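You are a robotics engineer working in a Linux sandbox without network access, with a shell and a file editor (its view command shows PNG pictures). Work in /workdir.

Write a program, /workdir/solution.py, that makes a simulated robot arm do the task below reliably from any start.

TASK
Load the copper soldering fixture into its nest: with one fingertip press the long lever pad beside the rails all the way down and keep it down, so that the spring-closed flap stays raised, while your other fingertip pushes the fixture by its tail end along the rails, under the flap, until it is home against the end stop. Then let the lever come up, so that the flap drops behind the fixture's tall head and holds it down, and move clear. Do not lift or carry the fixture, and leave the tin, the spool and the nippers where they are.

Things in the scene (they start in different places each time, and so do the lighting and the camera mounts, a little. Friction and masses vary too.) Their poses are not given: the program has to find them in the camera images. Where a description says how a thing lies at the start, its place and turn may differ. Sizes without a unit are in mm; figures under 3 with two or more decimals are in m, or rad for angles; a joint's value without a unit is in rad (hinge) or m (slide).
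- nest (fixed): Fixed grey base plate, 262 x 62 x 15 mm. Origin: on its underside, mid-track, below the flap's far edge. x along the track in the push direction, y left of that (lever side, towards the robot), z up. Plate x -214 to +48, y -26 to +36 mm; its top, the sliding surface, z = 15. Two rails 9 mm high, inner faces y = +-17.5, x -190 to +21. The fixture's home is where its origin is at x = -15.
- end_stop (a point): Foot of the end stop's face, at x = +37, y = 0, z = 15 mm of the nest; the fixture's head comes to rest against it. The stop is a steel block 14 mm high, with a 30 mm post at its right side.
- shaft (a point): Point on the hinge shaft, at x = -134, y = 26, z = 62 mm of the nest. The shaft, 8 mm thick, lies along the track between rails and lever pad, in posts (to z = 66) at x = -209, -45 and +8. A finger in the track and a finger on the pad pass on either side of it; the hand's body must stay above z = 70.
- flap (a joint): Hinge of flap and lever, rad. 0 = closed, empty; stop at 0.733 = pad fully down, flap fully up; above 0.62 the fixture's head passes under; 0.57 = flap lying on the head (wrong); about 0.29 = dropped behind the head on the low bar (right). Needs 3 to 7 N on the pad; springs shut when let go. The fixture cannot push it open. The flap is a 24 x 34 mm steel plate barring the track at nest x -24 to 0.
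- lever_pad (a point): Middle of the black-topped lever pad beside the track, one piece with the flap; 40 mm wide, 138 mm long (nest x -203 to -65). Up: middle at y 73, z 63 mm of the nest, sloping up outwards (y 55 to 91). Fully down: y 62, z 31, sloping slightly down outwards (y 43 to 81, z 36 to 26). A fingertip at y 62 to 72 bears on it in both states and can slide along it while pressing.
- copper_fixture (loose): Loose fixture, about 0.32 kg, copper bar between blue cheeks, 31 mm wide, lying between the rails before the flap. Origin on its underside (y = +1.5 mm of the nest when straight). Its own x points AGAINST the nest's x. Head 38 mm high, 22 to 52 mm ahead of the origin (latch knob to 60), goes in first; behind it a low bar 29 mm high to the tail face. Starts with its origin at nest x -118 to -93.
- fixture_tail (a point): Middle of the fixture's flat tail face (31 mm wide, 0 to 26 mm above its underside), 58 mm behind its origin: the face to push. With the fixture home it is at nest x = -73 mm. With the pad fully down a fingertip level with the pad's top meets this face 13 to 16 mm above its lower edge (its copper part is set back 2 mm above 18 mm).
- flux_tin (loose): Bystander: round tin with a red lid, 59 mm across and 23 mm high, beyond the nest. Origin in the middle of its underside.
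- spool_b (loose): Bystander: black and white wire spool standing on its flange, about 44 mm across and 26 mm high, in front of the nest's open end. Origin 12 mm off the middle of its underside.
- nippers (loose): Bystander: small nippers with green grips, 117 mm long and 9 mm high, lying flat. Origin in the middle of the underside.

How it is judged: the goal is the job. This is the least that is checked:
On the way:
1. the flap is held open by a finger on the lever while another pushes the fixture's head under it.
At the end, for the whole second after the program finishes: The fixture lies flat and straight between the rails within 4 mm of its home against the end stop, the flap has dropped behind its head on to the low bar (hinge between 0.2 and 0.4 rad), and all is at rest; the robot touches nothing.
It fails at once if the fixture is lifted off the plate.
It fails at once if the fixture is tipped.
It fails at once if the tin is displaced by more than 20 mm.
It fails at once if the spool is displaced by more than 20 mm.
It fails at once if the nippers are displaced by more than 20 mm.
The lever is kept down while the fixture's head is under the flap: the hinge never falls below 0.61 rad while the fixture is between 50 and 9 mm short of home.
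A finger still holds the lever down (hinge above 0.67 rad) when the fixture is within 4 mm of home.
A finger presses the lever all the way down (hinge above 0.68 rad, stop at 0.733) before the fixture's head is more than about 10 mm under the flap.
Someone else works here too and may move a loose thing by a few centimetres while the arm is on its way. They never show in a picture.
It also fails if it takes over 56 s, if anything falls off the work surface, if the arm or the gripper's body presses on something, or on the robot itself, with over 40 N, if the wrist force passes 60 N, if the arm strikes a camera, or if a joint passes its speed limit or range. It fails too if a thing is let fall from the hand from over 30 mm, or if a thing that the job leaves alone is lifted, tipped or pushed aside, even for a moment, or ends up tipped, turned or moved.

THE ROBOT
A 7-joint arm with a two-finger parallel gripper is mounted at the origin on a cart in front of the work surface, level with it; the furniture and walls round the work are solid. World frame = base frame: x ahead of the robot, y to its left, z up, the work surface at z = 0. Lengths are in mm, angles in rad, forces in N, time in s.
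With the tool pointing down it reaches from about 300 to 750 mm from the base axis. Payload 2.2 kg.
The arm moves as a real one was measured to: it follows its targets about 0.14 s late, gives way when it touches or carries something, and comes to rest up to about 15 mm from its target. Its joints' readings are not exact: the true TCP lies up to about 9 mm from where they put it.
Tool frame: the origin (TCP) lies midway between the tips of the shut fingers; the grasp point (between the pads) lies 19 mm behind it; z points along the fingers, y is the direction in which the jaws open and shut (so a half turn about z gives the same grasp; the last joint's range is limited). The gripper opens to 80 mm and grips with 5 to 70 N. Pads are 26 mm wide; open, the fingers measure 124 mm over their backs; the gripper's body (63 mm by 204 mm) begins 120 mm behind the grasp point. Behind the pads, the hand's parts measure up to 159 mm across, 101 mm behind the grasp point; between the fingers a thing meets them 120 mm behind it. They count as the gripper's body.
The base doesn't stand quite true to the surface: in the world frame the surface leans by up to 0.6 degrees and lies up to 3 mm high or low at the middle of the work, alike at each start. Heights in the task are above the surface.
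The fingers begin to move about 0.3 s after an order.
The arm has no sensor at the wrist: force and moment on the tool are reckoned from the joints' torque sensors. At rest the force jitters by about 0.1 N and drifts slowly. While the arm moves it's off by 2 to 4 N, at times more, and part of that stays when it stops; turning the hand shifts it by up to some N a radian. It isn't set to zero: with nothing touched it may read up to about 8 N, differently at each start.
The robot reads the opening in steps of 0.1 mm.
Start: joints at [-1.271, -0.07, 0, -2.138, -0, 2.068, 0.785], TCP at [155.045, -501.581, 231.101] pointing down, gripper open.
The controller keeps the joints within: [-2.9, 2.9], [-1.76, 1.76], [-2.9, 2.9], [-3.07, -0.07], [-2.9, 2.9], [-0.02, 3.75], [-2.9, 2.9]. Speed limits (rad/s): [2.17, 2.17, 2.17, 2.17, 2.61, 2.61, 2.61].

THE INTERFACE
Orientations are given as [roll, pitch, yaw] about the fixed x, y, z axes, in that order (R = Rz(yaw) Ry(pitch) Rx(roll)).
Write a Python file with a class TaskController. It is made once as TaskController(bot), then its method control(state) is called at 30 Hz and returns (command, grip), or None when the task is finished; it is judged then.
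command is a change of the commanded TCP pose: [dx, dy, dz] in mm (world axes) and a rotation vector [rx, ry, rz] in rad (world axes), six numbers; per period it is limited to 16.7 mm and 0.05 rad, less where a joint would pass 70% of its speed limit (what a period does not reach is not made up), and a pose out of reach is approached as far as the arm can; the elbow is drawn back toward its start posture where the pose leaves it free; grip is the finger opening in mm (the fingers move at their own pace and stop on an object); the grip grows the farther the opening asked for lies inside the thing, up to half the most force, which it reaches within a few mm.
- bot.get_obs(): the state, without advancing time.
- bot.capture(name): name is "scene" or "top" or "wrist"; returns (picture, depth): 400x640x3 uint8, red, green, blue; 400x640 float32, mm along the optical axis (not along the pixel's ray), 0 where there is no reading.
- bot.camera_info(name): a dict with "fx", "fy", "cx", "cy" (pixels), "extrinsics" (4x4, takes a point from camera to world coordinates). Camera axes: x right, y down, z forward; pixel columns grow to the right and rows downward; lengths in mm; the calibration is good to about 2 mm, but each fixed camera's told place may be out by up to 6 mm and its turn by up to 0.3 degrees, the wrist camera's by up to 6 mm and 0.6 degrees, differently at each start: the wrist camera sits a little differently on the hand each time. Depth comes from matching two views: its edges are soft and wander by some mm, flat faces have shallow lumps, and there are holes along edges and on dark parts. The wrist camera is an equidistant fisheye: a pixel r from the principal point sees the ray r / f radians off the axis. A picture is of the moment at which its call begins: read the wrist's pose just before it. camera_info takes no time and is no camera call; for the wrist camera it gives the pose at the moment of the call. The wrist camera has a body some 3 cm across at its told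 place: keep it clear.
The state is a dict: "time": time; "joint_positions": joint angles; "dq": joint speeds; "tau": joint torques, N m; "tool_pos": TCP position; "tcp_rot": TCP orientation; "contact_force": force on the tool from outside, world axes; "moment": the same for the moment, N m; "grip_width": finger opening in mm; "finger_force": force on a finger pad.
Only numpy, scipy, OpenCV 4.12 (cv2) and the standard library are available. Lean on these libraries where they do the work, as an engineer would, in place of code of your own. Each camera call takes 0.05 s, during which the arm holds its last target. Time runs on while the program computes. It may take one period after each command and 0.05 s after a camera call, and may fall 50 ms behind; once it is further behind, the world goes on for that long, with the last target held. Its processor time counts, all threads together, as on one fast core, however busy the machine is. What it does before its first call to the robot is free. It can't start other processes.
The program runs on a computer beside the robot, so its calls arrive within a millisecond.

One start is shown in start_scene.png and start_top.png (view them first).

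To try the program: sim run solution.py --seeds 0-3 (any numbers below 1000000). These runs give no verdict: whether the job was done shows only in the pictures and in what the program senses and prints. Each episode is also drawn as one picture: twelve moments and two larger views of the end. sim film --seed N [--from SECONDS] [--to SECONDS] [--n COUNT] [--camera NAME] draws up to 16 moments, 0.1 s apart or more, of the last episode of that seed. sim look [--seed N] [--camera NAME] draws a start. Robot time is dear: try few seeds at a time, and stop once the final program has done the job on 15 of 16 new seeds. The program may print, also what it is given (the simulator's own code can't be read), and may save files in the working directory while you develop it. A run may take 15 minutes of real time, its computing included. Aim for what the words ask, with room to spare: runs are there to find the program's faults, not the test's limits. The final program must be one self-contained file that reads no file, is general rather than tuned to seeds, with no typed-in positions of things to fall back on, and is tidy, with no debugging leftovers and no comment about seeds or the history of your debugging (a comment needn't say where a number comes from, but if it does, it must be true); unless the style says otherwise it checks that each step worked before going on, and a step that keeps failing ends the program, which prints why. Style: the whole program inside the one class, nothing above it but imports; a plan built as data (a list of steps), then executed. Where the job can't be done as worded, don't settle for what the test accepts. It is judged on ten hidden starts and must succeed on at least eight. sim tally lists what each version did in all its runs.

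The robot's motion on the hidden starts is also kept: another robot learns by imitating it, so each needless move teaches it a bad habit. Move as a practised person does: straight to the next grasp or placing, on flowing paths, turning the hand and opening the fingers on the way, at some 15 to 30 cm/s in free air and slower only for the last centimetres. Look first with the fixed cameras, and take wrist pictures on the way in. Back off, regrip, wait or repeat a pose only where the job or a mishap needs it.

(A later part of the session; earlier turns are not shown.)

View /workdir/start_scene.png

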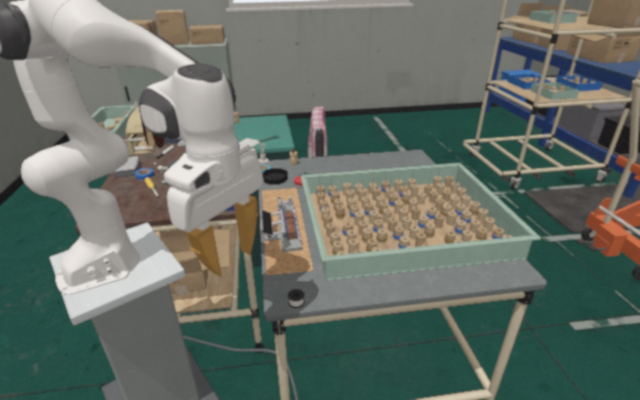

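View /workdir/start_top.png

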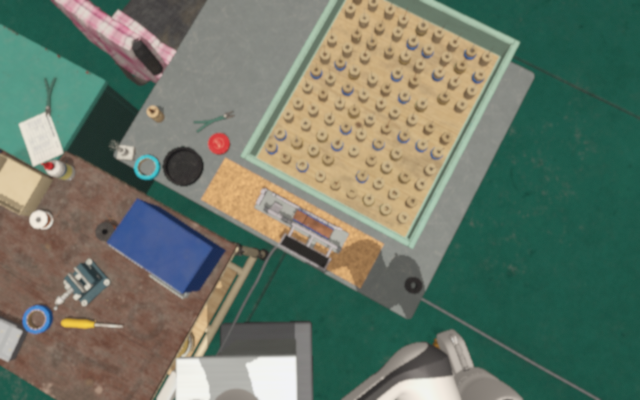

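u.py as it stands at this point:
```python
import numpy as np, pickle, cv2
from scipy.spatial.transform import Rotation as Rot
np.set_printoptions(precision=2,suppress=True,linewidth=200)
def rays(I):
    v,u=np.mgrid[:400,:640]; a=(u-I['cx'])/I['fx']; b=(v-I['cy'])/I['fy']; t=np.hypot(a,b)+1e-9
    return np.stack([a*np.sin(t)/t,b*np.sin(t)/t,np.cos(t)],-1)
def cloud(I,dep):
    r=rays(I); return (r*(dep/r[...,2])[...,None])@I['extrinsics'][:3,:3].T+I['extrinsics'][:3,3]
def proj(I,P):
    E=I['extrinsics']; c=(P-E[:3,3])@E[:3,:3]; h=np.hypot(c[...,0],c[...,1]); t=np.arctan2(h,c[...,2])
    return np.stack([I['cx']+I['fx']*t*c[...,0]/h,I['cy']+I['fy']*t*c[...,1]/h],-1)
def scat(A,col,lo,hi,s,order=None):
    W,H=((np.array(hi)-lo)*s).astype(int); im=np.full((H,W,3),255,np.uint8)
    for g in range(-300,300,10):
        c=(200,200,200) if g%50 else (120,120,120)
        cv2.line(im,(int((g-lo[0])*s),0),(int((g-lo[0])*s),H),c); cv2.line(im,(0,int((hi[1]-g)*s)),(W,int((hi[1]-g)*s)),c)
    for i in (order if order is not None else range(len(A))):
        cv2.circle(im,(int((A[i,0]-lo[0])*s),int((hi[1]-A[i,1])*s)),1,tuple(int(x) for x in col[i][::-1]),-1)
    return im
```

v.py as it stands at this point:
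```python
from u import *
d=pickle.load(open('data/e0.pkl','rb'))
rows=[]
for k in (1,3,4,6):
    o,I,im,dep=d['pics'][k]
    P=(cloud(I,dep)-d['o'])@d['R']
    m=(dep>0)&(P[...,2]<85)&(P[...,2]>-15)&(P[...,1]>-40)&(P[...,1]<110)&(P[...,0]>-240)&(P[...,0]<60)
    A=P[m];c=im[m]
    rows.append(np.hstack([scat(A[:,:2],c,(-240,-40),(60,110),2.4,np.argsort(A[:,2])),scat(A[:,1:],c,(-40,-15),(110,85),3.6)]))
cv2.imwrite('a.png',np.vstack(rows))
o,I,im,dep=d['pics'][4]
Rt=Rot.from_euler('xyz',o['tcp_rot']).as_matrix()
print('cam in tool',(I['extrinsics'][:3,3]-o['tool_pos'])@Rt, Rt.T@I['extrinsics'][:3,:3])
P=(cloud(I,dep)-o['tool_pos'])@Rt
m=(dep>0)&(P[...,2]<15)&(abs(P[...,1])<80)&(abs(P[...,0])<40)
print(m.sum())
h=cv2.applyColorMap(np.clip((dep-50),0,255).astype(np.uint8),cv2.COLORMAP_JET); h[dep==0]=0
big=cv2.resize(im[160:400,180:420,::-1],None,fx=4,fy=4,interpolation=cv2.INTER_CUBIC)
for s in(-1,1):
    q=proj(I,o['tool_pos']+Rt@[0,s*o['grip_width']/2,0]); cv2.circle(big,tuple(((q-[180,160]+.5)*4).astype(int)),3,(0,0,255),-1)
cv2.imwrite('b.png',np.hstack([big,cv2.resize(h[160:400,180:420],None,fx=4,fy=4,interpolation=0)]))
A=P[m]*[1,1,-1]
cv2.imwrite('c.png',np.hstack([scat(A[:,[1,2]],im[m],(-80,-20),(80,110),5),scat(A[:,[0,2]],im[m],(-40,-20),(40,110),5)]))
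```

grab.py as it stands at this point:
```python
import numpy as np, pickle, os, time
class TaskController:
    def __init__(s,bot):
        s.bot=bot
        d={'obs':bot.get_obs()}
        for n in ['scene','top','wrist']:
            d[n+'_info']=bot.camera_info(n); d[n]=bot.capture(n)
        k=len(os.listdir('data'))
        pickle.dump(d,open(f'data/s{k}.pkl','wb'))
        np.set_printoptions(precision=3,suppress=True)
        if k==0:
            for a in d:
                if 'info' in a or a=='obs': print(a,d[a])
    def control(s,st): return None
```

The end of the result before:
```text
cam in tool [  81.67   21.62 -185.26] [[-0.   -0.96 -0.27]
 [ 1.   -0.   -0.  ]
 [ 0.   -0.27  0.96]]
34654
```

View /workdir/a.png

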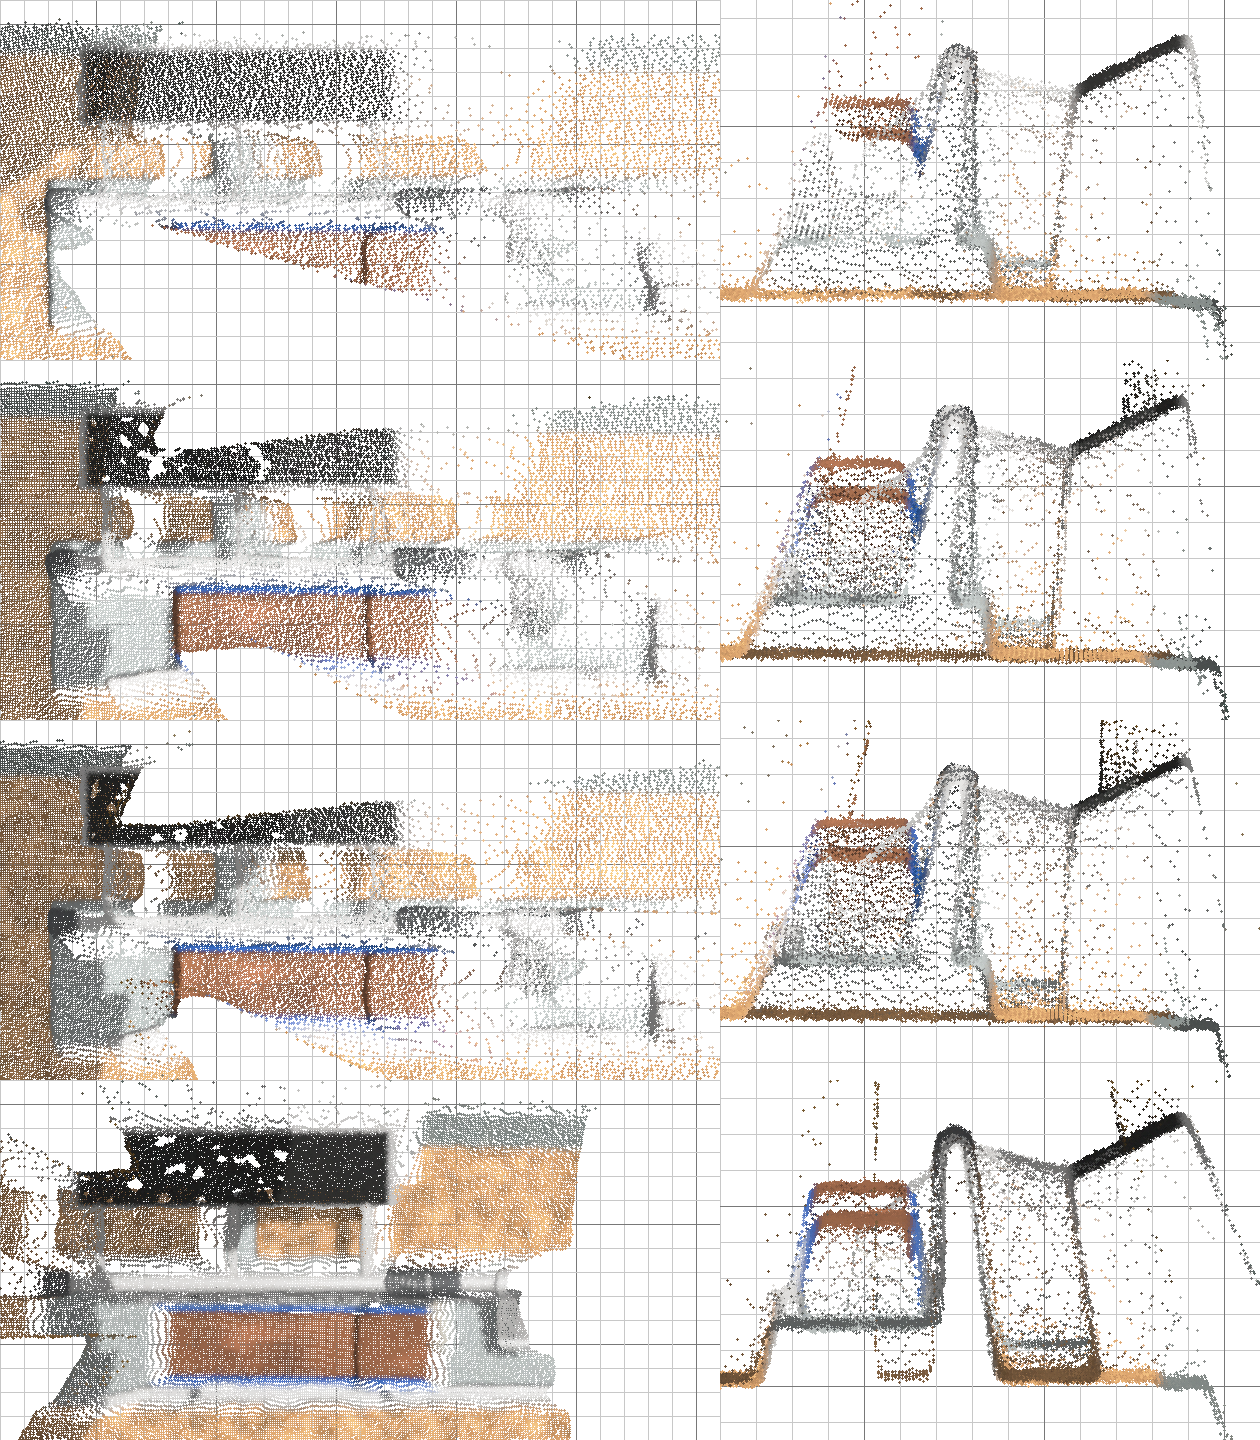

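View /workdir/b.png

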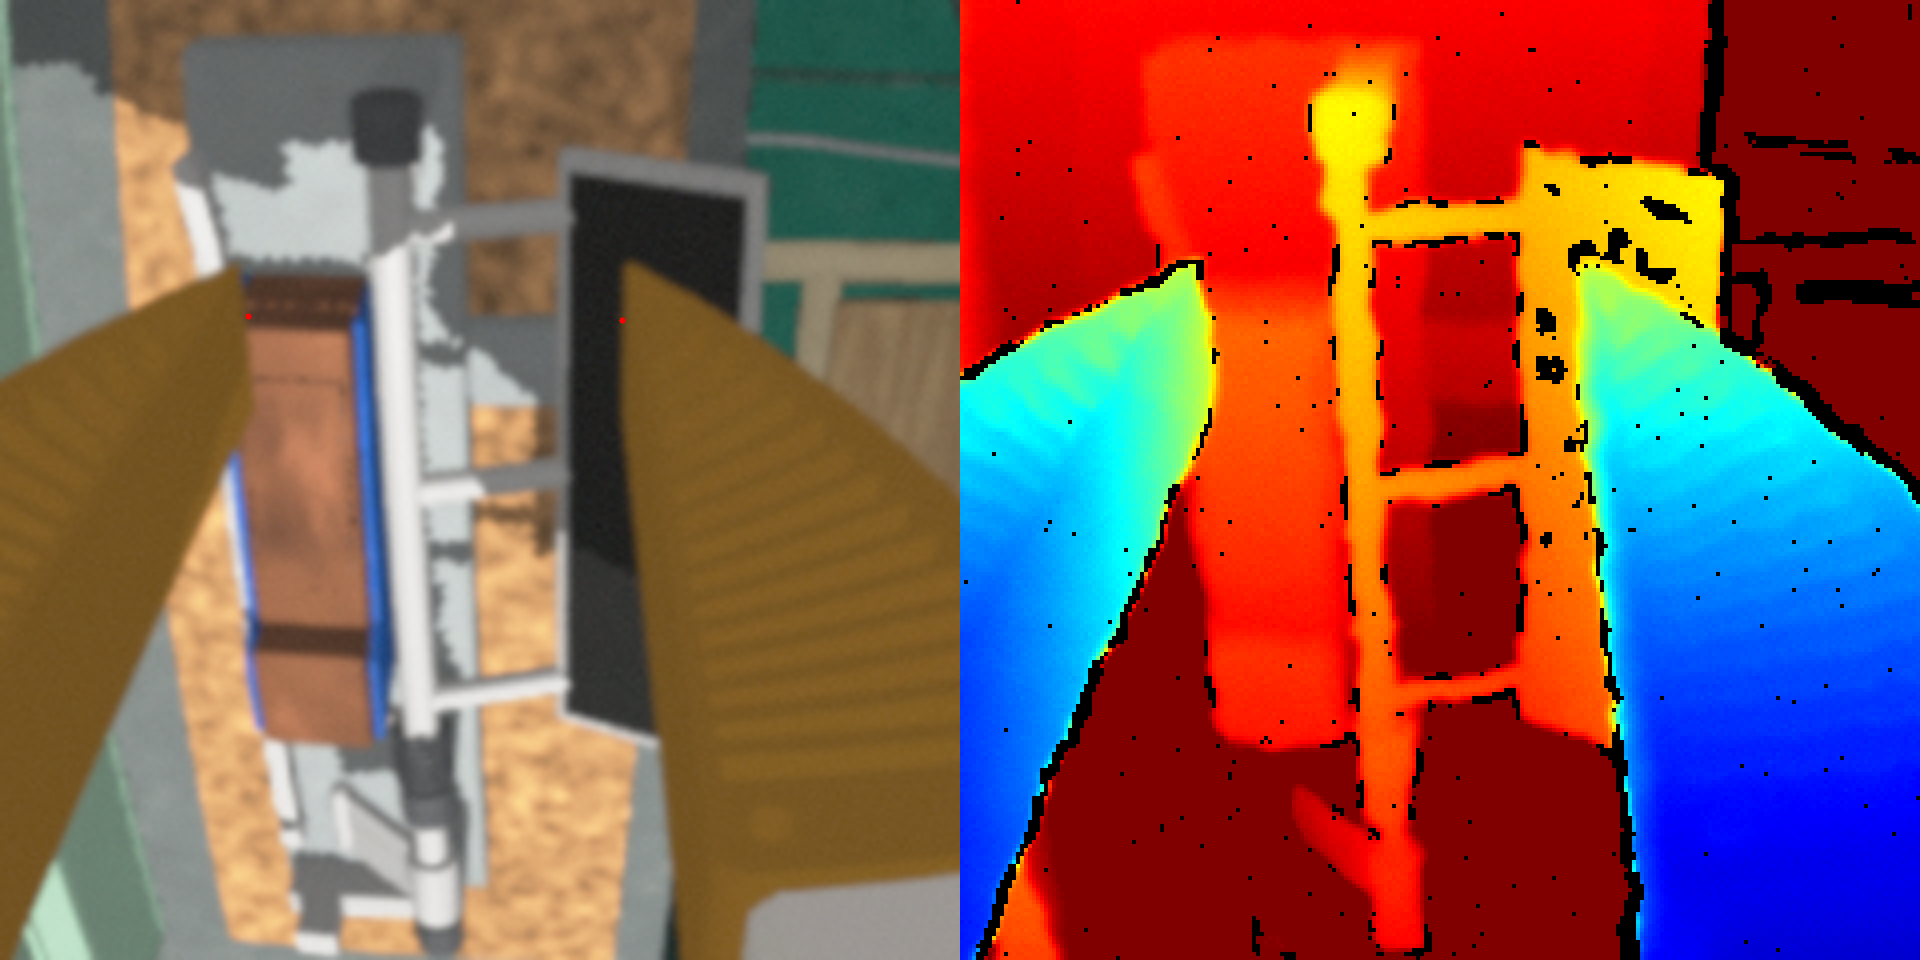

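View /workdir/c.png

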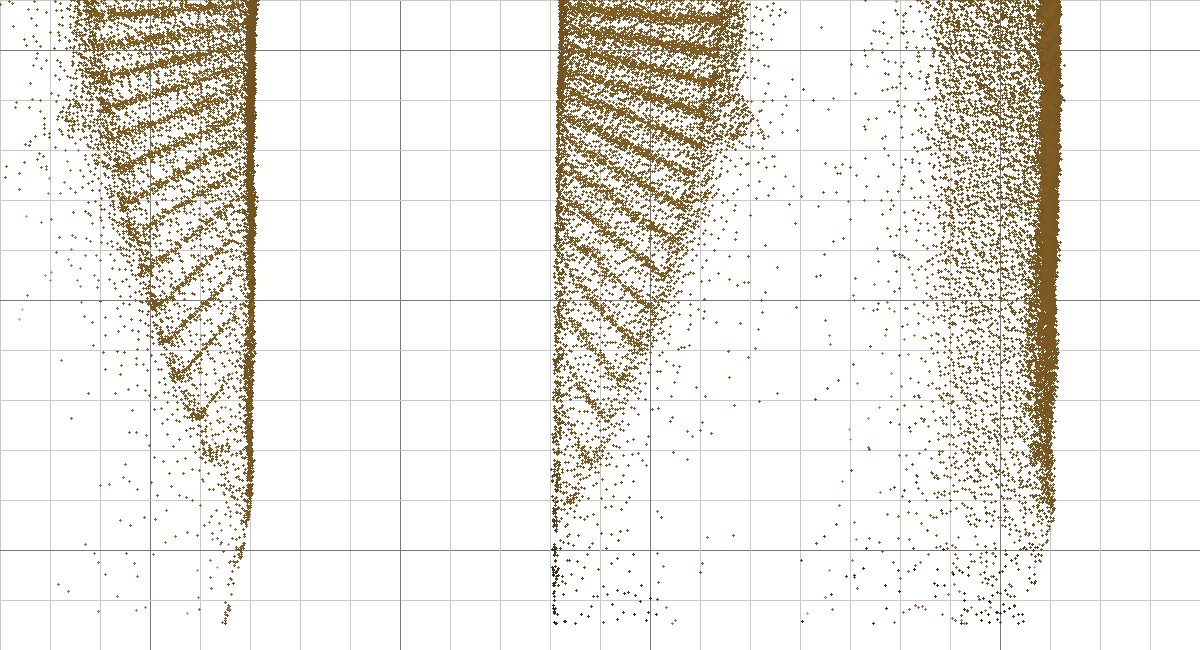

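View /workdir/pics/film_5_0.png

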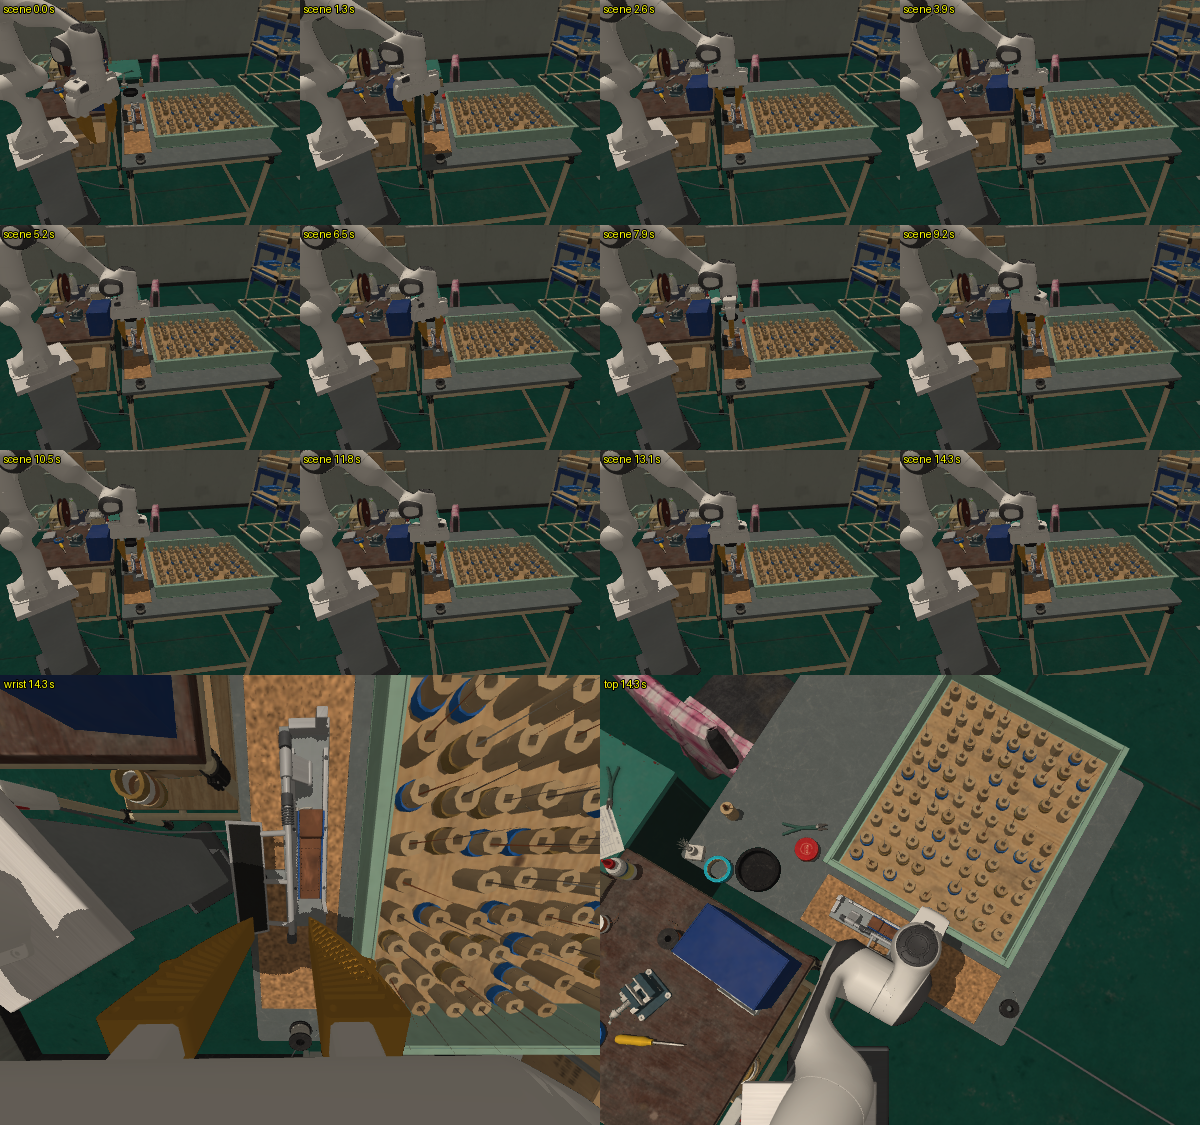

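```bash
cd /workdir; cat > v.py <<'E'
from u import *
# finger calibration study
def fing(o,I,im,dep):
    Rt=Rot.from_euler('xyz',o['tcp_rot']).as_matrix()
    P=(cloud(I,dep)-o['tool_pos'])@Rt
    c=(I['extrinsics'][:3,3]-o['tool_pos'])@Rt
    D=rays(I)@I['extrinsics'][:3,:3].T@Rt
    w=o['grip_width']/2
    hsv=cv2.cvtColor(im,cv2.COLOR_RGB2HSV)
    out=[]
    for s in(-1,1):
        y=s*P[...,1]-w
        side=(dep>0)&(P[...,2]<-25)&(P[...,2]>-70)&(y>6)&(y<16)&(abs(P[...,0])<25)
        inner=(dep>0)&(P[...,2]<-15)&(P[...,2]>-80)&(abs(y)<8)&(abs(P[...,0])<6)
        col=np.median(hsv[side],0)
        m=(abs(hsv[...,0]-col[0])<6)&(hsv[...,1]>.7*col[1])&(s*D[...,1]>s*(0-c[1])/200)
        n,L=cv2.connectedComponents(m.astype(np.uint8)); k=L==np.bincount(L[side&m]).argmax()
        v,u=np.nonzero(k); t=v<=v.min()+1
        r=D[v[t],u[t]].mean(0)
        out.append(r/r[2])
        print('  side x %.2f'%np.median(P[side][:,0]),'inner y %.2f'%(np.median(P[inner][:,1])-s*w if inner.any() else np.nan),inner.sum(),col,u[t].mean(),v.min(),c+r/r[2]*-c[2])
    return c
for k in range(4):
    d=pickle.load(open(f'data/s{k}.pkl','rb')); print(fing(d['obs'],d['wrist_info'],*d['wrist']))
d=pickle.load(open('data/e0.pkl','rb'))
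for k in (1,3,4,6):
    o,I,im,dep=d['pics'][k]
    P=(cloud(I,dep)-d['o'])@d['R']; c=(I['extrinsics'][:3,3]-d['o'])@d['R']; D=rays(I)@I['extrinsics'][:3,:3].T@d['R']
    f=im.astype(int)
    for th in (60,75,90):
        m=(f.max(2)<th)&(f.max(2)-f.min(2)<15)
        box=(dep>0)&(abs(P[...,0]+134)<80)&(abs(P[...,1]-73)<25)&(abs(P[...,2]-63)<20)
        n,L=cv2.connectedComponents(m.astype(np.uint8)); kk=L==np.bincount(L[box&m]).argmax()
        e=cv2.erode(kk.astype(np.uint8),np.ones((5,5)))>0
        Q=P[e&box]; a=np.linalg.lstsq(np.c_[Q[:,:2]-[-134,73],np.ones(len(Q))],Q[:,2],rcond=None)[0]
        nn=np.array([0,-np.sin(.47),np.cos(.47)]); off=np.median(Q@nn)
        X=c+D[kk]*((off-c@nn)/(D[kk]@nn))[:,None]
        print(k,th,a,np.percentile(X,[.1,99.9],axis=0).ravel(),cv2.minAreaRect(X[:,:2].astype(np.float32)),np.percentile(f[kk].max(1),[5,50,90]))
    pl=(dep>0)&(abs(P[...,0]+195)<10)&(abs(P[...,1])<10)&(P[...,2]<30); print('plate',np.median(P[pl][:,2]),pl.sum())
    tl=(dep>0)&(abs(P[...,0]+170)<30)&(abs(P[...,1]-3)<10)&(abs(P[...,2]-30)<7); print('tail',np.percentile(P[tl][:,0],[10,50,90]) if tl.any() else 0,tl.sum())
    sh=(dep>0)&(abs(P[...,0]+134)<60)&(abs(P[...,1]-26)<9)&(abs(P[...,2]-67)<4); print('shaft',np.median(P[sh],0))
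ims=[pickle.load(open(f'data/s{k}.pkl','rb'))['wrist'][0][200:300,180:420,::-1] for k in range(4)]
cv2.imwrite('a.png',cv2.resize(np.vstack(ims),None,fx=3,fy=3,interpolation=cv2.INTER_CUBIC))
E
python3 v.py
```

View /workdir/a.png

```text
  side x 12.30 inner y -0.84 1015 [ 18. 179. 150.] 219.54545454545453 222 [ 11.16 -45.29   0.  ]
  side x 12.84 inner y -1.23 320 [ 18. 179. 151.] 350.85714285714283 222 [11.67 40.96  0.  ]
[  81.67   21.62 -185.27]
  side x 8.19 inner y 0.24 1032 [ 18. 185. 143.] 223.54545454545453 226 [  8.36 -42.76   0.  ]
  side x 8.08 inner y -0.55 384 [ 18. 185. 146.] 352.2 227 [ 8.15 41.94  0.  ]
[  81.66   21.62 -185.28]
  side x 9.18 inner y -5.19 1053 [ 17.  191.  170.5] 215.66666666666666 224 [  9.67 -48.23   0.  ]
  side x 10.20 inner y -5.43 232 [ 17. 187. 181.] 344.1 225 [ 9.72 36.67  0.  ]
[  81.67   21.62 -185.28]
  side x 8.72 inner y 0.98 925 [ 18. 180. 139.] 223.83333333333334 226 [  8.37 -42.55   0.  ]
  side x 9.47 inner y 0.45 397 [ 18. 180. 140.] 353.3333333333333 227 [ 8.26 42.68  0.  ]
[  81.67   21.62 -185.26]
1 60 [-0.    0.47 66.55] [-203.89   59.93   59.9   -78.99   87.9    74.1 ] ((-141.4407501220703, 74.63689422607422), (125.29132080078125, 28.44441032409668), 0.8048192262649536) [32. 50. 52.]
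1 75 [-0.    0.47 66.54] [-204.41   59.92   59.89  -78.08   88.43   74.37] ((-141.11990356445312, 74.42205810546875), (126.67302703857422, 29.03539276123047), 0.3291703760623932) [32. 50. 53.]
1 90 [-0.    0.47 66.54] [-205.02   58.77   59.3   -77.37   88.82   74.56] ((-141.16920471191406, 74.59591674804688), (128.02442932128906, 30.54848289489746), 0.8792765736579895) [32. 50. 57.]
plate 19.387361227557278 7
tail 0 0
shaft [-139.36   26.8    67.52]
3 60 [-0.    0.48 67.04] [-203.31   58.15   59.61  -77.55   87.     74.26] ((-140.3487091064453, 72.76912689208984), (126.1089096069336, 28.919713973999023), 0.15820778906345367) [29. 33. 52.]
3 75 [-0.    0.48 67.03] [-203.78   57.29   59.17  -76.93   87.44   74.49] ((-140.24517822265625, 72.54183959960938), (127.31179809570312, 30.294931411743164), 0.10655342042446136) [29. 33. 53.]
3 90 [-0.    0.48 67.03] [-204.14   57.28   59.17  -76.39   87.81   74.68] ((-140.17666625976562, 72.66876220703125), (128.1619110107422, 30.575342178344727), 0.09642811864614487) [29. 34. 53.]
plate 18.313436196012162 370
tail [-167.89 -167.11 -166.49] 109
shaft [-138.98   25.79   67.89]
4 60 [-0.    0.47 66.54] [-203.17   58.48   59.37  -76.85   87.47   74.09] ((-140.00250244140625, 73.66767883300781), (126.3736572265625, 29.007814407348633), 0.6570534110069275) [30. 34. 52.]
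4 75 [-0.    0.47 66.55] [-203.51   58.15   59.21  -76.11   87.7    74.22] ((-139.75660705566406, 72.64067840576172), (29.43390464782715, 127.8686752319336), 89.52294921875) [30. 34. 53.]
4 90 [-0.    0.47 66.54] [-203.86   57.74   59.    -75.8    88.06   74.4 ] ((-139.76141357421875, 73.54100799560547), (128.28298950195312, 30.326595306396484), 0.599172830581665) [30. 34. 55.]
plate 18.26208370979714 471
tail [-167.05 -166.3  -165.54] 180
shaft [-140.71   26.04   67.92]
6 60 [-0.01  0.5  67.05] [-207.12   58.18   59.53  -79.85   87.41   74.38] ((-143.5998992919922, 72.82096099853516), (127.7289810180664, 29.34727668762207), 0.15842831134796143) [26. 31. 48.]
6 75 [-0.01  0.5  67.05] [-207.5    57.84   59.36  -79.55   87.75   74.55] ((-143.64080810546875, 72.9473876953125), (128.4746551513672, 30.090456008911133), 0.3097066283226013) [26. 31. 48.]
6 90 [-0.01  0.5  67.05] [-208.02   57.43   59.15  -79.21   88.13   74.74] ((-143.73831176757812, 72.81324768066406), (129.27395629882812, 30.90414047241211), 0.15564602613449097) [26. 31. 49.]
plate 17.51812112689265 503
tail [-176.39 -174.16 -172.1 ] 42
shaft [-129.25   25.02   67.62]
```

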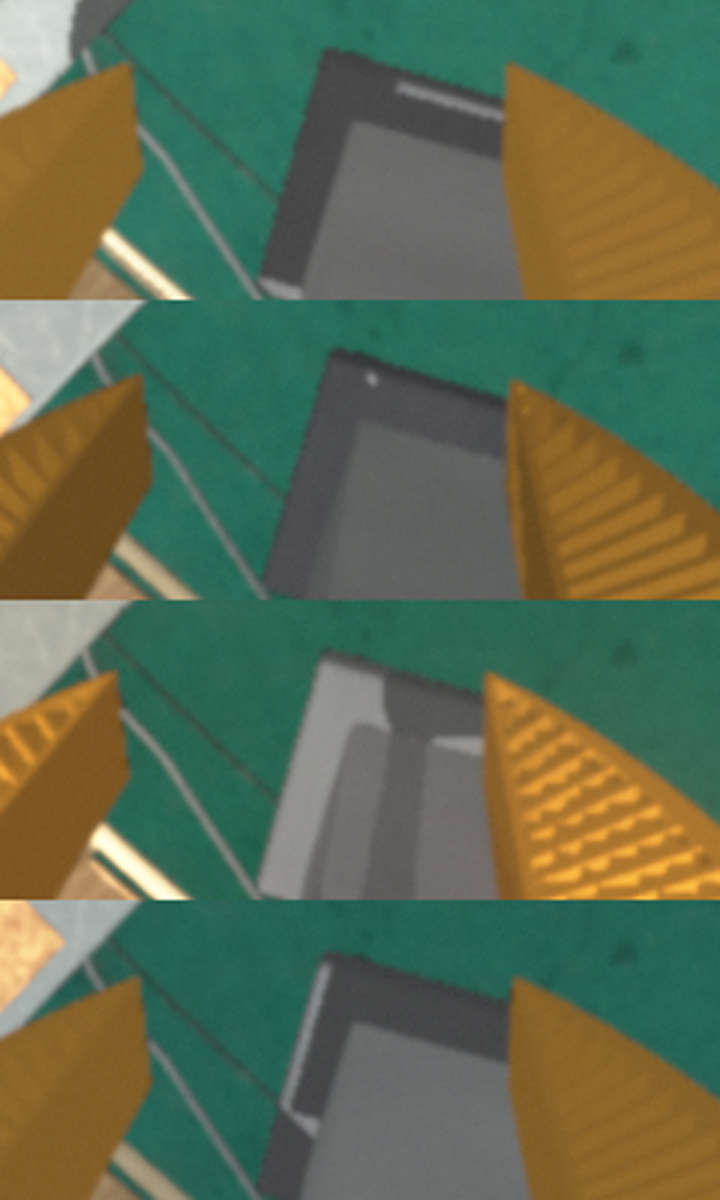

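```bash
cd /workdir; cat > solution.py <<'E'
import cv2
import numpy as np
from scipy.interpolate import BPoly
from scipy.spatial.transform import Rotation


class TaskController:
    """Holds the lever down with one finger while the other slides the fixture home.

    The jaws straddle the hinge shaft, with the wrist camera behind them.
    Lengths are in mm; places are in the nest's frame unless called world.
    A hand pose is [x, y, z, yaw] with the fingers pointing down.
    """

    # The nest
    PLATE_Z = 15.0
    SHAFT_YZ = np.array([26.0, 62.0])
    PAD_MIDDLE = np.array([-134.0, 73.0, 63.0])  # lever up
    PAD_SLOPE = 0.47                             # lever up
    BLACK_LENGTH, BLACK_WIDTH = 128.0, 30.0      # the pad's black top, seen from above
    BAR_Y, BAR_TOP_Z = 1.5, 44.0
    TAIL_TO_BAR_MIDDLE = 56.0
    TAIL_HOME = -73.0

    # The hand
    OPENING = 60.0
    FINGER_FACE = 10.8     # tool x of the fingers' ribbed sides in the depth picture
    FINGER_REACH = 12.0    # from the TCP to the fingertip's pushing edge
    HAND_Y = 35.0          # one fingertip in mid-track, the other on the pad
    PRESSED_Z = 30.0
    TAIL_GAP = 7.0         # kept behind the tail on the way down
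    REARMOST_PRESS = -200.0

    # The servo
    PERIOD = 1 / 30
    LAG = 0.14
    GAIN_P, GAIN_I = 0.8, 3.5
    PRESS_FORCE = 14.0
    STOP_FORCE = 7.0
    FORCE_LIMIT = 35.0

    TRIES = 3

    class Failure(Exception):
        """A step did not work."""

    def __init__(self, bot):
        self.bot = bot
        self.state = bot.get_obs()
        self.rays = {}
        self.camera_shift = np.zeros(3)
        self.origin, self.heading, self.tail = None, None, None
        self.grip = self.state["grip_width"]
        self.sent_pos = np.array(self.state["tool_pos"], float)
        self.sent_rot = self.tool_rotation()
        self.ref = np.zeros((3, 4))  # world hand pose, its speed, its acceleration
        self.ref[0] = [*self.sent_pos, self.state["tcp_rot"][2]]
        self.ref_time = self.state["time"]
        self.integral = np.zeros(6)
        self.press_z = None
        self.force_zero = np.zeros(3)
        self.commands = self.execute(self.build_plan())

    def control(self, state):
        self.state = state
        return next(self.commands, None)

    # ------------------------------------------------------------------ plan

    def build_plan(self):
        """Each step: a move, a check of its result, and the step to resume at if it fails."""
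        steps = [
            ("calibrate", None, self.calibrate_wrist_camera, "calibrate"),
            ("find", None, self.find_from_above, "find"),
            ("approach", self.approach, self.find_from_wrist, "approach"),
            ("line up", self.line_up, self.check_lined_up, "line up"),
            ("press", self.press, self.check_lever_down, "press"),
            ("push", self.push, self.check_home, "push"),
            ("release", self.release, self.check_latched, "line up"),
        ]
        return [dict(zip(("name", "move", "check", "resume"), step)) for step in steps]

    def execute(self, plan):
        names = [step["name"] for step in plan]
        failures = dict.fromkeys(names, 0)
        index = 0
        while index < len(plan):
            step = plan[index]
            try:
                if step["move"]:
                    yield from step["move"]()
                step["check"]()
                index += 1
            except self.Failure as why:
                failures[step["name"]] += 1
                print(f"step '{step['name']}' failed: {why}")
                if failures[step["name"]] == self.TRIES:
                    print(f"giving up after {self.TRIES} tries")
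                    if self.press_z is not None:
                        yield from self.release()
                    return
                index = names.index(step["resume"])

    def require(self, condition, why):
        if not condition:
            raise self.Failure(why)

    # ----------------------------------------------------------------- moves

    def approach(self):
        """Sweep to where the wrist camera sees pad and tail, turning and narrowing the jaws."""
        self.grip = self.OPENING
        view = self.hand_pose(self.entry_x() - 14, 132)
        if self.distance_to(view) > 100:
            yield from self.glide(view, [75, -5, -120], speed=200)
        else:
            yield from self.glide(view, [0, 0, 0], speed=80)

    def line_up(self):
        """Curve down to just above the pad, behind the tail."""
        above = self.hand_pose(self.entry_x(), 80)
        yield from self.glide(above, [0, 0, -70], speed=105)

    def press(self):
        """Go down until the lever is on its stop."""
        x = self.entry_x()
        if self.press_z is None:
            self.force_zero = np.array(self.state["contact_force"])
            yield from self.glide(self.hand_pose(x, self.PRESSED_Z + 6), [0, 0, -25], speed=50,
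                                  until=lambda: self.force()[2] > self.PRESS_FORCE)
            yield from self.glide(self.hand_pose(x, self.PRESSED_Z - 14), [0, 0, -25], speed=25,
                                  until=lambda: self.force()[2] > self.PRESS_FORCE - 2)
            self.press_z = self.sent_pos[2]
            self.ref[1:] = 0
        else:
            yield from self.glide(self.ref[0], [0, 0, 0], speed=25)

    def push(self):
        """Slide along the pad, pushing the fixture until the end stop holds it."""
        home = self.TAIL_HOME - self.FINGER_REACH
        drag = []

        def blocked():
            drag.append(-self.force()[0])
            return drag[-1] > np.median(drag[-25:]) + self.STOP_FORCE and self.hand()[0] > home - 12

        if self.hand()[0] < home - 20:
            yield from self.glide(self.hand_pose(home - 6, self.PRESSED_Z), [20, 0, 0],
                                  speed=60, until=blocked)
        yield from self.glide(self.hand_pose(home + 10, self.PRESSED_Z), [20, 0, 0],
                              speed=20, until=blocked)
        self.ref[0, :2] = self.state["tool_pos"][:2]
        self.ref[1:] = 0

    def release(self):
        """Ease off the tail, let the lever come up, and rise clear."""
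        x = self.hand()[0]
        self.ref[0, 2] = self.state["tool_pos"][2]
        self.integral[2] = self.press_z - self.ref[0, 2]
        self.press_z = None
        yield from self.glide(self.hand_pose(x - 8, 52), [-10, 0, 70], speed=30)
        yield from self.glide(self.hand_pose(x - 12, 135), [0, 0, 0], speed=100)

    def entry_x(self):
        return self.tail - self.FINGER_REACH - self.TAIL_GAP

    def hand_pose(self, x, z):
        """World pose with the track finger at x; turned if the other would miss the pad."""
        lead = np.clip(self.REARMOST_PRESS - x, 0, self.OPENING / 2)
        turn = np.arcsin(lead / self.OPENING)
        place = self.origin + self.axes() @ [x + lead / 2, self.HAND_Y, z]
        yaw = self.heading + np.pi - turn
        return np.array([*place, yaw + 2 * np.pi * np.round((self.ref[0, 3] - yaw) / (2 * np.pi))])

    # ---------------------------------------------------------------- checks

    def check_lined_up(self):
        self.tail = self.tail_x(self.wrist_view())
        error = self.axes().T @ (self.state["tool_pos"] - self.hand_pose(self.entry_x(), 80)[:3])
        self.require(np.abs(error[:2]).max() < 8, f"the hand is {error[:2].round(1)} mm off")

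    def check_lever_down(self):
        hinge = self.hinge(self.wrist_view())
        self.require(hinge > 0.66, f"the hinge is at only {hinge:.2f} rad")

    def check_home(self):
        short = self.TAIL_HOME - self.FINGER_REACH - self.hand()[0]
        self.require(short < 5, f"the fixture stopped {short:.1f} mm short")

    def check_latched(self):
        view = self.wrist_view()
        self.tail, hinge = self.tail_x(view), self.hinge(view)
        result = f"tail {self.tail - self.TAIL_HOME:+.1f} mm from home, hinge at {hinge:.2f} rad"
        self.require(abs(self.tail - self.TAIL_HOME) < 3.5 and 0.2 < hinge < 0.4, result)
        print("fixture loaded:", result)

    # ---------------------------------------------------------------- motion

    def tool_rotation(self):
        return Rotation.from_euler("xyz", self.state["tcp_rot"])

    def axes(self):
        return Rotation.from_euler("z", self.heading).as_matrix()

    def hand(self):
        return self.axes().T @ (self.state["tool_pos"] - self.origin)

    def force(self):
        return self.axes().T @ (self.state["contact_force"] - self.force_zero)

    def distance_to(self, pose):
        return np.linalg.norm(pose[:3] - self.ref[0, :3])

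    def glide(self, goal, end_velocity, speed, until=None):
        """Follow a quintic from the present motion to goal, at the given mean speed."""
        duration = max(self.distance_to(goal) / speed, abs(goal[3] - self.ref[0, 3]) / 0.5, 0.4)
        end = [goal, [*self.axes() @ end_velocity, 0], np.zeros(4)]
        path = BPoly.from_derivatives([0, duration], np.array([self.ref, end]))
        elapsed = 0.0
        while elapsed < duration and not (until and until()):
            now = self.state["time"]
            elapsed += np.clip(now - self.ref_time, self.PERIOD, 3 * self.PERIOD)
            self.ref_time = now
            self.ref = np.array([path(min(elapsed, duration), order) for order in range(3)])
            yield self.servo(), self.grip

    def servo(self):
        """Command that keeps the arm on the reference in spite of its lag and friction."""
        pose, velocity = self.ref[:2]
        rot = Rotation.from_euler("xyz", [np.pi, 0, pose[3]])
        error = np.r_[pose[:3] - self.state["tool_pos"], (rot * self.tool_rotation().inv()).as_rotvec()]
        bound = np.repeat([30.0, 0.08], 3)
        self.integral = np.clip(self.integral + self.GAIN_I * self.PERIOD * error, -bound, bound)
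        offset = self.LAG * np.r_[velocity[:3], 0, 0, velocity[3]] + self.GAIN_P * error + self.integral
        target = pose[:3] + offset[:3]
        if self.press_z is not None:
            self.press_z += 0.05 * (self.force()[2] - self.PRESS_FORCE)
            target[2] = self.press_z
        move = target - self.sent_pos
        turn = (Rotation.from_rotvec(offset[3:]) * rot * self.sent_rot.inv()).as_rotvec()
        move /= max(1, np.linalg.norm(move) / 16)
        turn /= max(1, np.linalg.norm(turn) / 0.045)
        self.sent_pos = self.sent_pos + move
        self.sent_rot = Rotation.from_rotvec(turn) * self.sent_rot
        return np.r_[move, turn]

    # ---------------------------------------------------------------- vision

    def picture(self, name, origin, axes):
        """Colours, depths, camera place and unit-depth rays in the frame (origin, axes)."""
        info = self.bot.camera_info(name)
        colour, depth = self.bot.capture(name)
        if name not in self.rays:
            row, column = np.indices(depth.shape, np.float32)
            x, y = (column - info["cx"]) / info["fx"], (row - info["cy"]) / info["fy"]
            if name == "wrist":
                angle = np.hypot(x, y) + 1e-6
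                x, y = x * np.tan(angle) / angle, y * np.tan(angle) / angle
            self.rays[name] = np.dstack([x, y, np.ones_like(x)]).astype(np.float32)
        pose = np.array(info["extrinsics"])
        eye = axes.T @ (pose[:3, 3] - origin)
        return colour, depth, eye, cv2.transform(self.rays[name], axes.T @ pose[:3, :3])

    def wrist_view(self):
        """The middle of a wrist picture in the nest's frame, corrected for the camera's mount."""
        self.state = self.bot.get_obs()
        origin = self.origin - self.tool_rotation().apply(self.camera_shift)
        colour, depth, eye, rays = self.picture("wrist", origin, self.axes())
        colour, depth, rays = (a[60:, 170:450] for a in (colour, depth, rays))
        points = eye + rays * np.where(depth > 0, depth, np.nan)[..., None]
        return dict(black=self.black(colour), eye=eye, rays=rays, points=points)

    @staticmethod
    def black(colour):
        red, green, blue = cv2.split(colour)
        high, low = cv2.max(cv2.max(red, green), blue), cv2.min(cv2.min(red, green), blue)
        return (high < 80) & (high - low < 17)

    @staticmethod
    def inside(points, low, high):
        return cv2.inRange(points.reshape(len(points), -1, 3), np.array(low, float), np.array(high, float)) > 0

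    def calibrate_wrist_camera(self):
        """Find how far the wrist camera is off its told place from where it sees the fingers."""
        self.state = self.bot.get_obs()
        _, depth, eye, rays = self.picture("wrist", self.state["tool_pos"], self.tool_rotation().as_matrix())
        points = eye + rays * depth[..., None]
        x, y, _ = points[self.inside(points, [-25, -70, -70], [25, 70, -25])].T
        jaw = self.state["grip_width"] / 2
        inner = (np.abs(x) < 4) & (np.abs(y + jaw) < 10)
        self.require(inner.sum() > 50, "the wrist camera does not see the fingers")
        dy = -jaw - np.median(y[inner])
        side = np.abs(np.abs(y + dy) - jaw - 11) < 5
        self.camera_shift = np.array([self.FINGER_FACE - np.median(x[side]), dy, 0])

    def find_from_above(self):
        """Place the nest by its long black pad, and the fixture by its copper bar."""
        colour, depth, eye, rays = self.picture("top", np.zeros(3), np.eye(3))
        height = eye[2] + rays[..., 2] * depth

        def on_level(mask, z):
            return eye + rays[mask] * (z - eye[2]) / rays[mask][:, 2:]

        mask = self.black(colour) & ((depth == 0) | (np.abs(height - self.PAD_MIDDLE[2]) < 35))
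        mask = cv2.morphologyEx(mask.astype(np.uint8), cv2.MORPH_OPEN, np.ones((3, 3)))
        _, labels, stats, _ = cv2.connectedComponentsWithStats(mask)
        blobs = []
        for label in 1 + np.flatnonzero(stats[1:, cv2.CC_STAT_AREA] > 150):
            points = on_level(labels == label, self.PAD_MIDDLE[2])
            spread, directions = np.linalg.eigh(np.cov(points[:, :2].T))
            width, length = np.sqrt(12 * spread)
            misfit = abs(length - self.BLACK_LENGTH) + 2 * abs(width - self.BLACK_WIDTH)
            blobs.append((misfit, points.mean(axis=0), directions[:, 1]))
        self.require(blobs, "nothing black in the top picture")
        misfit, middle, along = min(blobs, key=lambda blob: blob[0])
        self.require(misfit < 50, "no lever pad in the top picture")
        if along[0] * middle[1] > along[1] * middle[0]:  # the lever side faces the robot
            along = -along
        self.heading = np.arctan2(along[1], along[0])
        self.origin = middle - self.axes() @ self.PAD_MIDDLE

        reddish = (colour[..., 0] > 1.2 * colour[..., 1]) & (np.abs(height - self.BAR_TOP_Z) < 25)
        x, y, _ = ((on_level(reddish, self.BAR_TOP_Z) - self.origin) @ self.axes()).T
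        bar = x[(np.abs(y - self.BAR_Y) < 9) & (x > -225) & (x < 40)]
        self.require(len(bar) > 60, "no fixture between the rails")
        self.tail = np.percentile(bar, [5, 95]).mean() - self.TAIL_TO_BAR_MIDDLE

    def find_from_wrist(self):
        """Refine the nest's pose from the edges of the pad's black top, then find the tail."""
        view = self.wrist_view()
        eye, rays, points = view["eye"], view["rays"], view["points"]
        near = view["black"] & self.inside(points, self.PAD_MIDDLE - [80, 28, 22], self.PAD_MIDDLE + [80, 28, 22])
        self.require(near.sum() > 300, "the wrist camera does not see the pad")
        _, labels = cv2.connectedComponents(view["black"].astype(np.uint8), connectivity=4)
        pad = labels == np.bincount(labels[near]).argmax()
        normal = np.array([0, -np.sin(self.PAD_SLOPE), np.cos(self.PAD_SLOPE)])
        level = np.median(points[pad & near] @ normal)
        top = eye + rays[pad] * ((level - eye @ normal) / (rays[pad] @ normal))[:, None]
        rear, front = np.percentile(top[:, 0], [0.2, 99.8])
        self.require(abs(front - rear - self.BLACK_LENGTH) < 10, "the pad is partly hidden")

        stations = np.linspace(rear + 8, front - 8, 15)
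        edge = [top[np.abs(top[:, 0] - x) < 4, 1].min() for x in stations]
        slope, offset = np.polyfit(stations, edge, 1)
        x = rear + self.BLACK_LENGTH / 2
        y = offset + slope * x + self.BLACK_WIDTH / 2
        middle = np.array([x, y, (level - y * normal[1]) / normal[2]])

        old_origin, old_axes = self.origin, self.axes()
        self.heading += np.arctan(slope)
        self.origin = old_origin + old_axes @ middle - self.axes() @ self.PAD_MIDDLE
        view["points"] = (points @ old_axes.T + old_origin - self.origin) @ self.axes()
        self.tail = self.tail_x(view)

    def tail_x(self, view):
        """The fixture's tail face: the upright surface across the track."""
        points = view["points"]
        x = points[self.inside(points, [-225, -10, 22], [-55, 13, 36]), 0]
        self.require(len(x) >= 12, "the wrist camera does not see the fixture's tail")
        return np.median(x)

    def hinge(self, view):
        """The lever's angle, from how far the pad's black top has swung about the shaft."""
        points = view["points"]
        pad = points[view["black"] & self.inside(points, [-195, 46, 20], [-75, 92, 80])]
        plate = points[self.inside(points, [-210, -10, 5], [self.tail - 8, 12, 22])]
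        self.require(len(pad) > 100 and len(plate) > 30, "the wrist camera does not see the lever")
        y, z = (pad[:, 1:] - self.SHAFT_YZ - [0, np.median(plate[:, 2]) - self.PLATE_Z]).T
        normal = [-np.sin(self.PAD_SLOPE), np.cos(self.PAD_SLOPE)]
        drop = (self.PAD_MIDDLE[1:] - self.SHAFT_YZ) @ normal
        return np.median(self.PAD_SLOPE + np.arcsin(drop / np.hypot(y, z)) - np.arctan2(z, y))
E
cat > mkdev.sh <<'E'
sed 's/^class TaskController:/class Base:/' solution.py > dev.py
cat >> dev.py <<'F'

import pickle, os, time
class Spy:
    def __init__(s,bot,pics): s.b=bot; s.pics=pics
    def get_obs(s): return s.b.get_obs()
    def camera_info(s,n): return s.b.camera_info(n)
    def capture(s,n):
        o=s.b.get_obs(); I=s.b.camera_info(n); r=s.b.capture(n); s.pics.append((n,o,I,*r)); return r
class TaskController(Base):
    def __init__(s,bot):
        s.pics=[]; s.log=[]; s.phase=''
        np.set_printoptions(precision=2,suppress=True,linewidth=200)
        super().__init__(Spy(bot,s.pics))
    def build_plan(s):
        P=super().build_plan()
        def wrap(st):
            c=st['check']; m=st['move']
            def f():
                try: c()
                finally:
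                    if s.origin is not None: print('%.2f'%s.state['time'],st['name'],'o',s.origin,'hd %.2f'%np.degrees(s.heading),'tail %.1f'%s.tail,'hand',s.hand(),'F',s.force())
                    else: print(s.camera_shift)
            def g():
                s.phase=st['name']; yield from m()
            st['check']=f
            if m: st['move']=g
        for st in P: wrap(st)
        return P
    def hinge(s,v):
        h=super().hinge(v); print('   hinge %.3f'%h); return h
    def control(s,st):
        r=super().control(st)
        s.log.append((st,s.phase,s.ref.copy(),s.sent_pos.copy(),s.force_zero.copy()))
        if r is None:
            k='%d_%d'%(time.time(),os.getpid()); print('log',k)
            pickle.dump(dict(log=s.log,pics=s.pics,o=s.origin,R=s.axes(),shift=s.camera_shift),open(f'data/r{k}.pkl','wb'))
        return r
F
E
cat > show.py <<'E'
from u import *
import sys,glob
f=sorted(glob.glob('data/r*.pkl'))[-1] if len(sys.argv)<3 else f'data/r{sys.argv[2]}.pkl'
d=pickle.load(open(f,'rb')); np.set_printoptions(precision=1)
R=d['R']
for st,ph,ref,sent,fz in d['log'][::int(sys.argv[1])]:
    e=(Rot.from_euler('xyz',st['tcp_rot'])*Rot.from_euler('xyz',[np.pi,0,ref[0,3]]).inv()).as_rotvec()@R
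    print('%.2f'%st['time'],ph[:5],(st['tool_pos']-d['o'])@R,'err',(st['tool_pos']-ref[0,:3])@R,'cmd',(sent-st['tool_pos'])@R,'F',(st['contact_force']-fz)@R,'rot',np.degrees(e),'%.1f'%st['grip_width'])
ims=[p[3][100:,160:460,::-1] for p in d['pics'] if p[0]=='wrist'][1:]
ims=[cv2.resize(i,None,fx=2,fy=2,interpolation=cv2.INTER_CUBIC) for i in ims]
if len(ims)%2: ims.append(ims[0]*0)
cv2.imwrite('a.png',np.vstack([np.hstack(ims[i:i+2]) for i in range(0,len(ims),2)]))
E
cat > offl.py <<'E'
from u import *
import time
from solution import TaskController as T
class B:
    def get_obs(s): return s.o
    def camera_info(s,n): return s.d[n][0]
    def capture(s,n): return s.d[n][1:]
for k in range(4):
    d=pickle.load(open(f'data/s{k}.pkl','rb')); b=B(); b.o=d['obs']; b.d={n:(d[n+'_info'],*d[n]) for n in('top','wrist')}
    c=T(b); t=time.time(); c.calibrate_wrist_camera(); c.find_from_above(); print(c.camera_shift,c.origin,np.degrees(c.heading),c.tail,time.time()-t)
d=pickle.load(open('data/e0.pkl','rb'))
b.d['top']=(d['top'][2],*d['top'][:2])
for k in (2,3,4):
    c.find_from_above(); print(c.origin,c.tail)
    o,I,im,dep=d['pics'][k]; b.o=o; b.d['wrist']=(I,im,dep); t=time.time()
    c.find_from_wrist(); print(time.time()-t,c.origin,np.degrees(c.heading),c.tail,c.hinge(c.wrist_view()))
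t=time.time(); g=c.approach(); next(g); print(time.time()-t); t=time.time(); next(g); print(time.time()-t)
E
python3 offl.py
```

```text
[-1.84  0.86  0.  ] [ 531.84 -157.86    0.  ] 57.536021494646505 -159.1527008576561 0.06385922431945801
[ 2.67 -0.54  0.  ] [566.27 -77.84   0.  ] 56.416779595337836 -170.8307164088523 0.08127403259277344
[1.13 5.2  0.  ] [ 558.11 -102.06    0.  ] 59.81963564223716 -161.89412550471764 0.026119470596313477
[ 1.59 -0.97  0.  ] [562.74 -95.15   0.  ] 61.457366668704154 -164.0978718413208 0.058457136154174805
[562.77 -95.55   0.  ] -163.529696605732
0.01707005500793457 [ 557.25 -100.04    7.33] 62.47731387879027 -162.8780109019935 -0.017869210599197292
[562.77 -95.55   0.  ] -163.529696605732
0.010807514190673828 [ 557.72 -100.15    7.23] 62.51753104988939 -162.68426867131382 -0.021024720627756538
[562.77 -95.55   0.  ] -163.529696605732
0.011162281036376953 [ 557.76 -100.33    7.12] 62.27628947025002 -161.9140289925043 -0.024502496544052996
0.0011360645294189453
0.0002703666687011719
```

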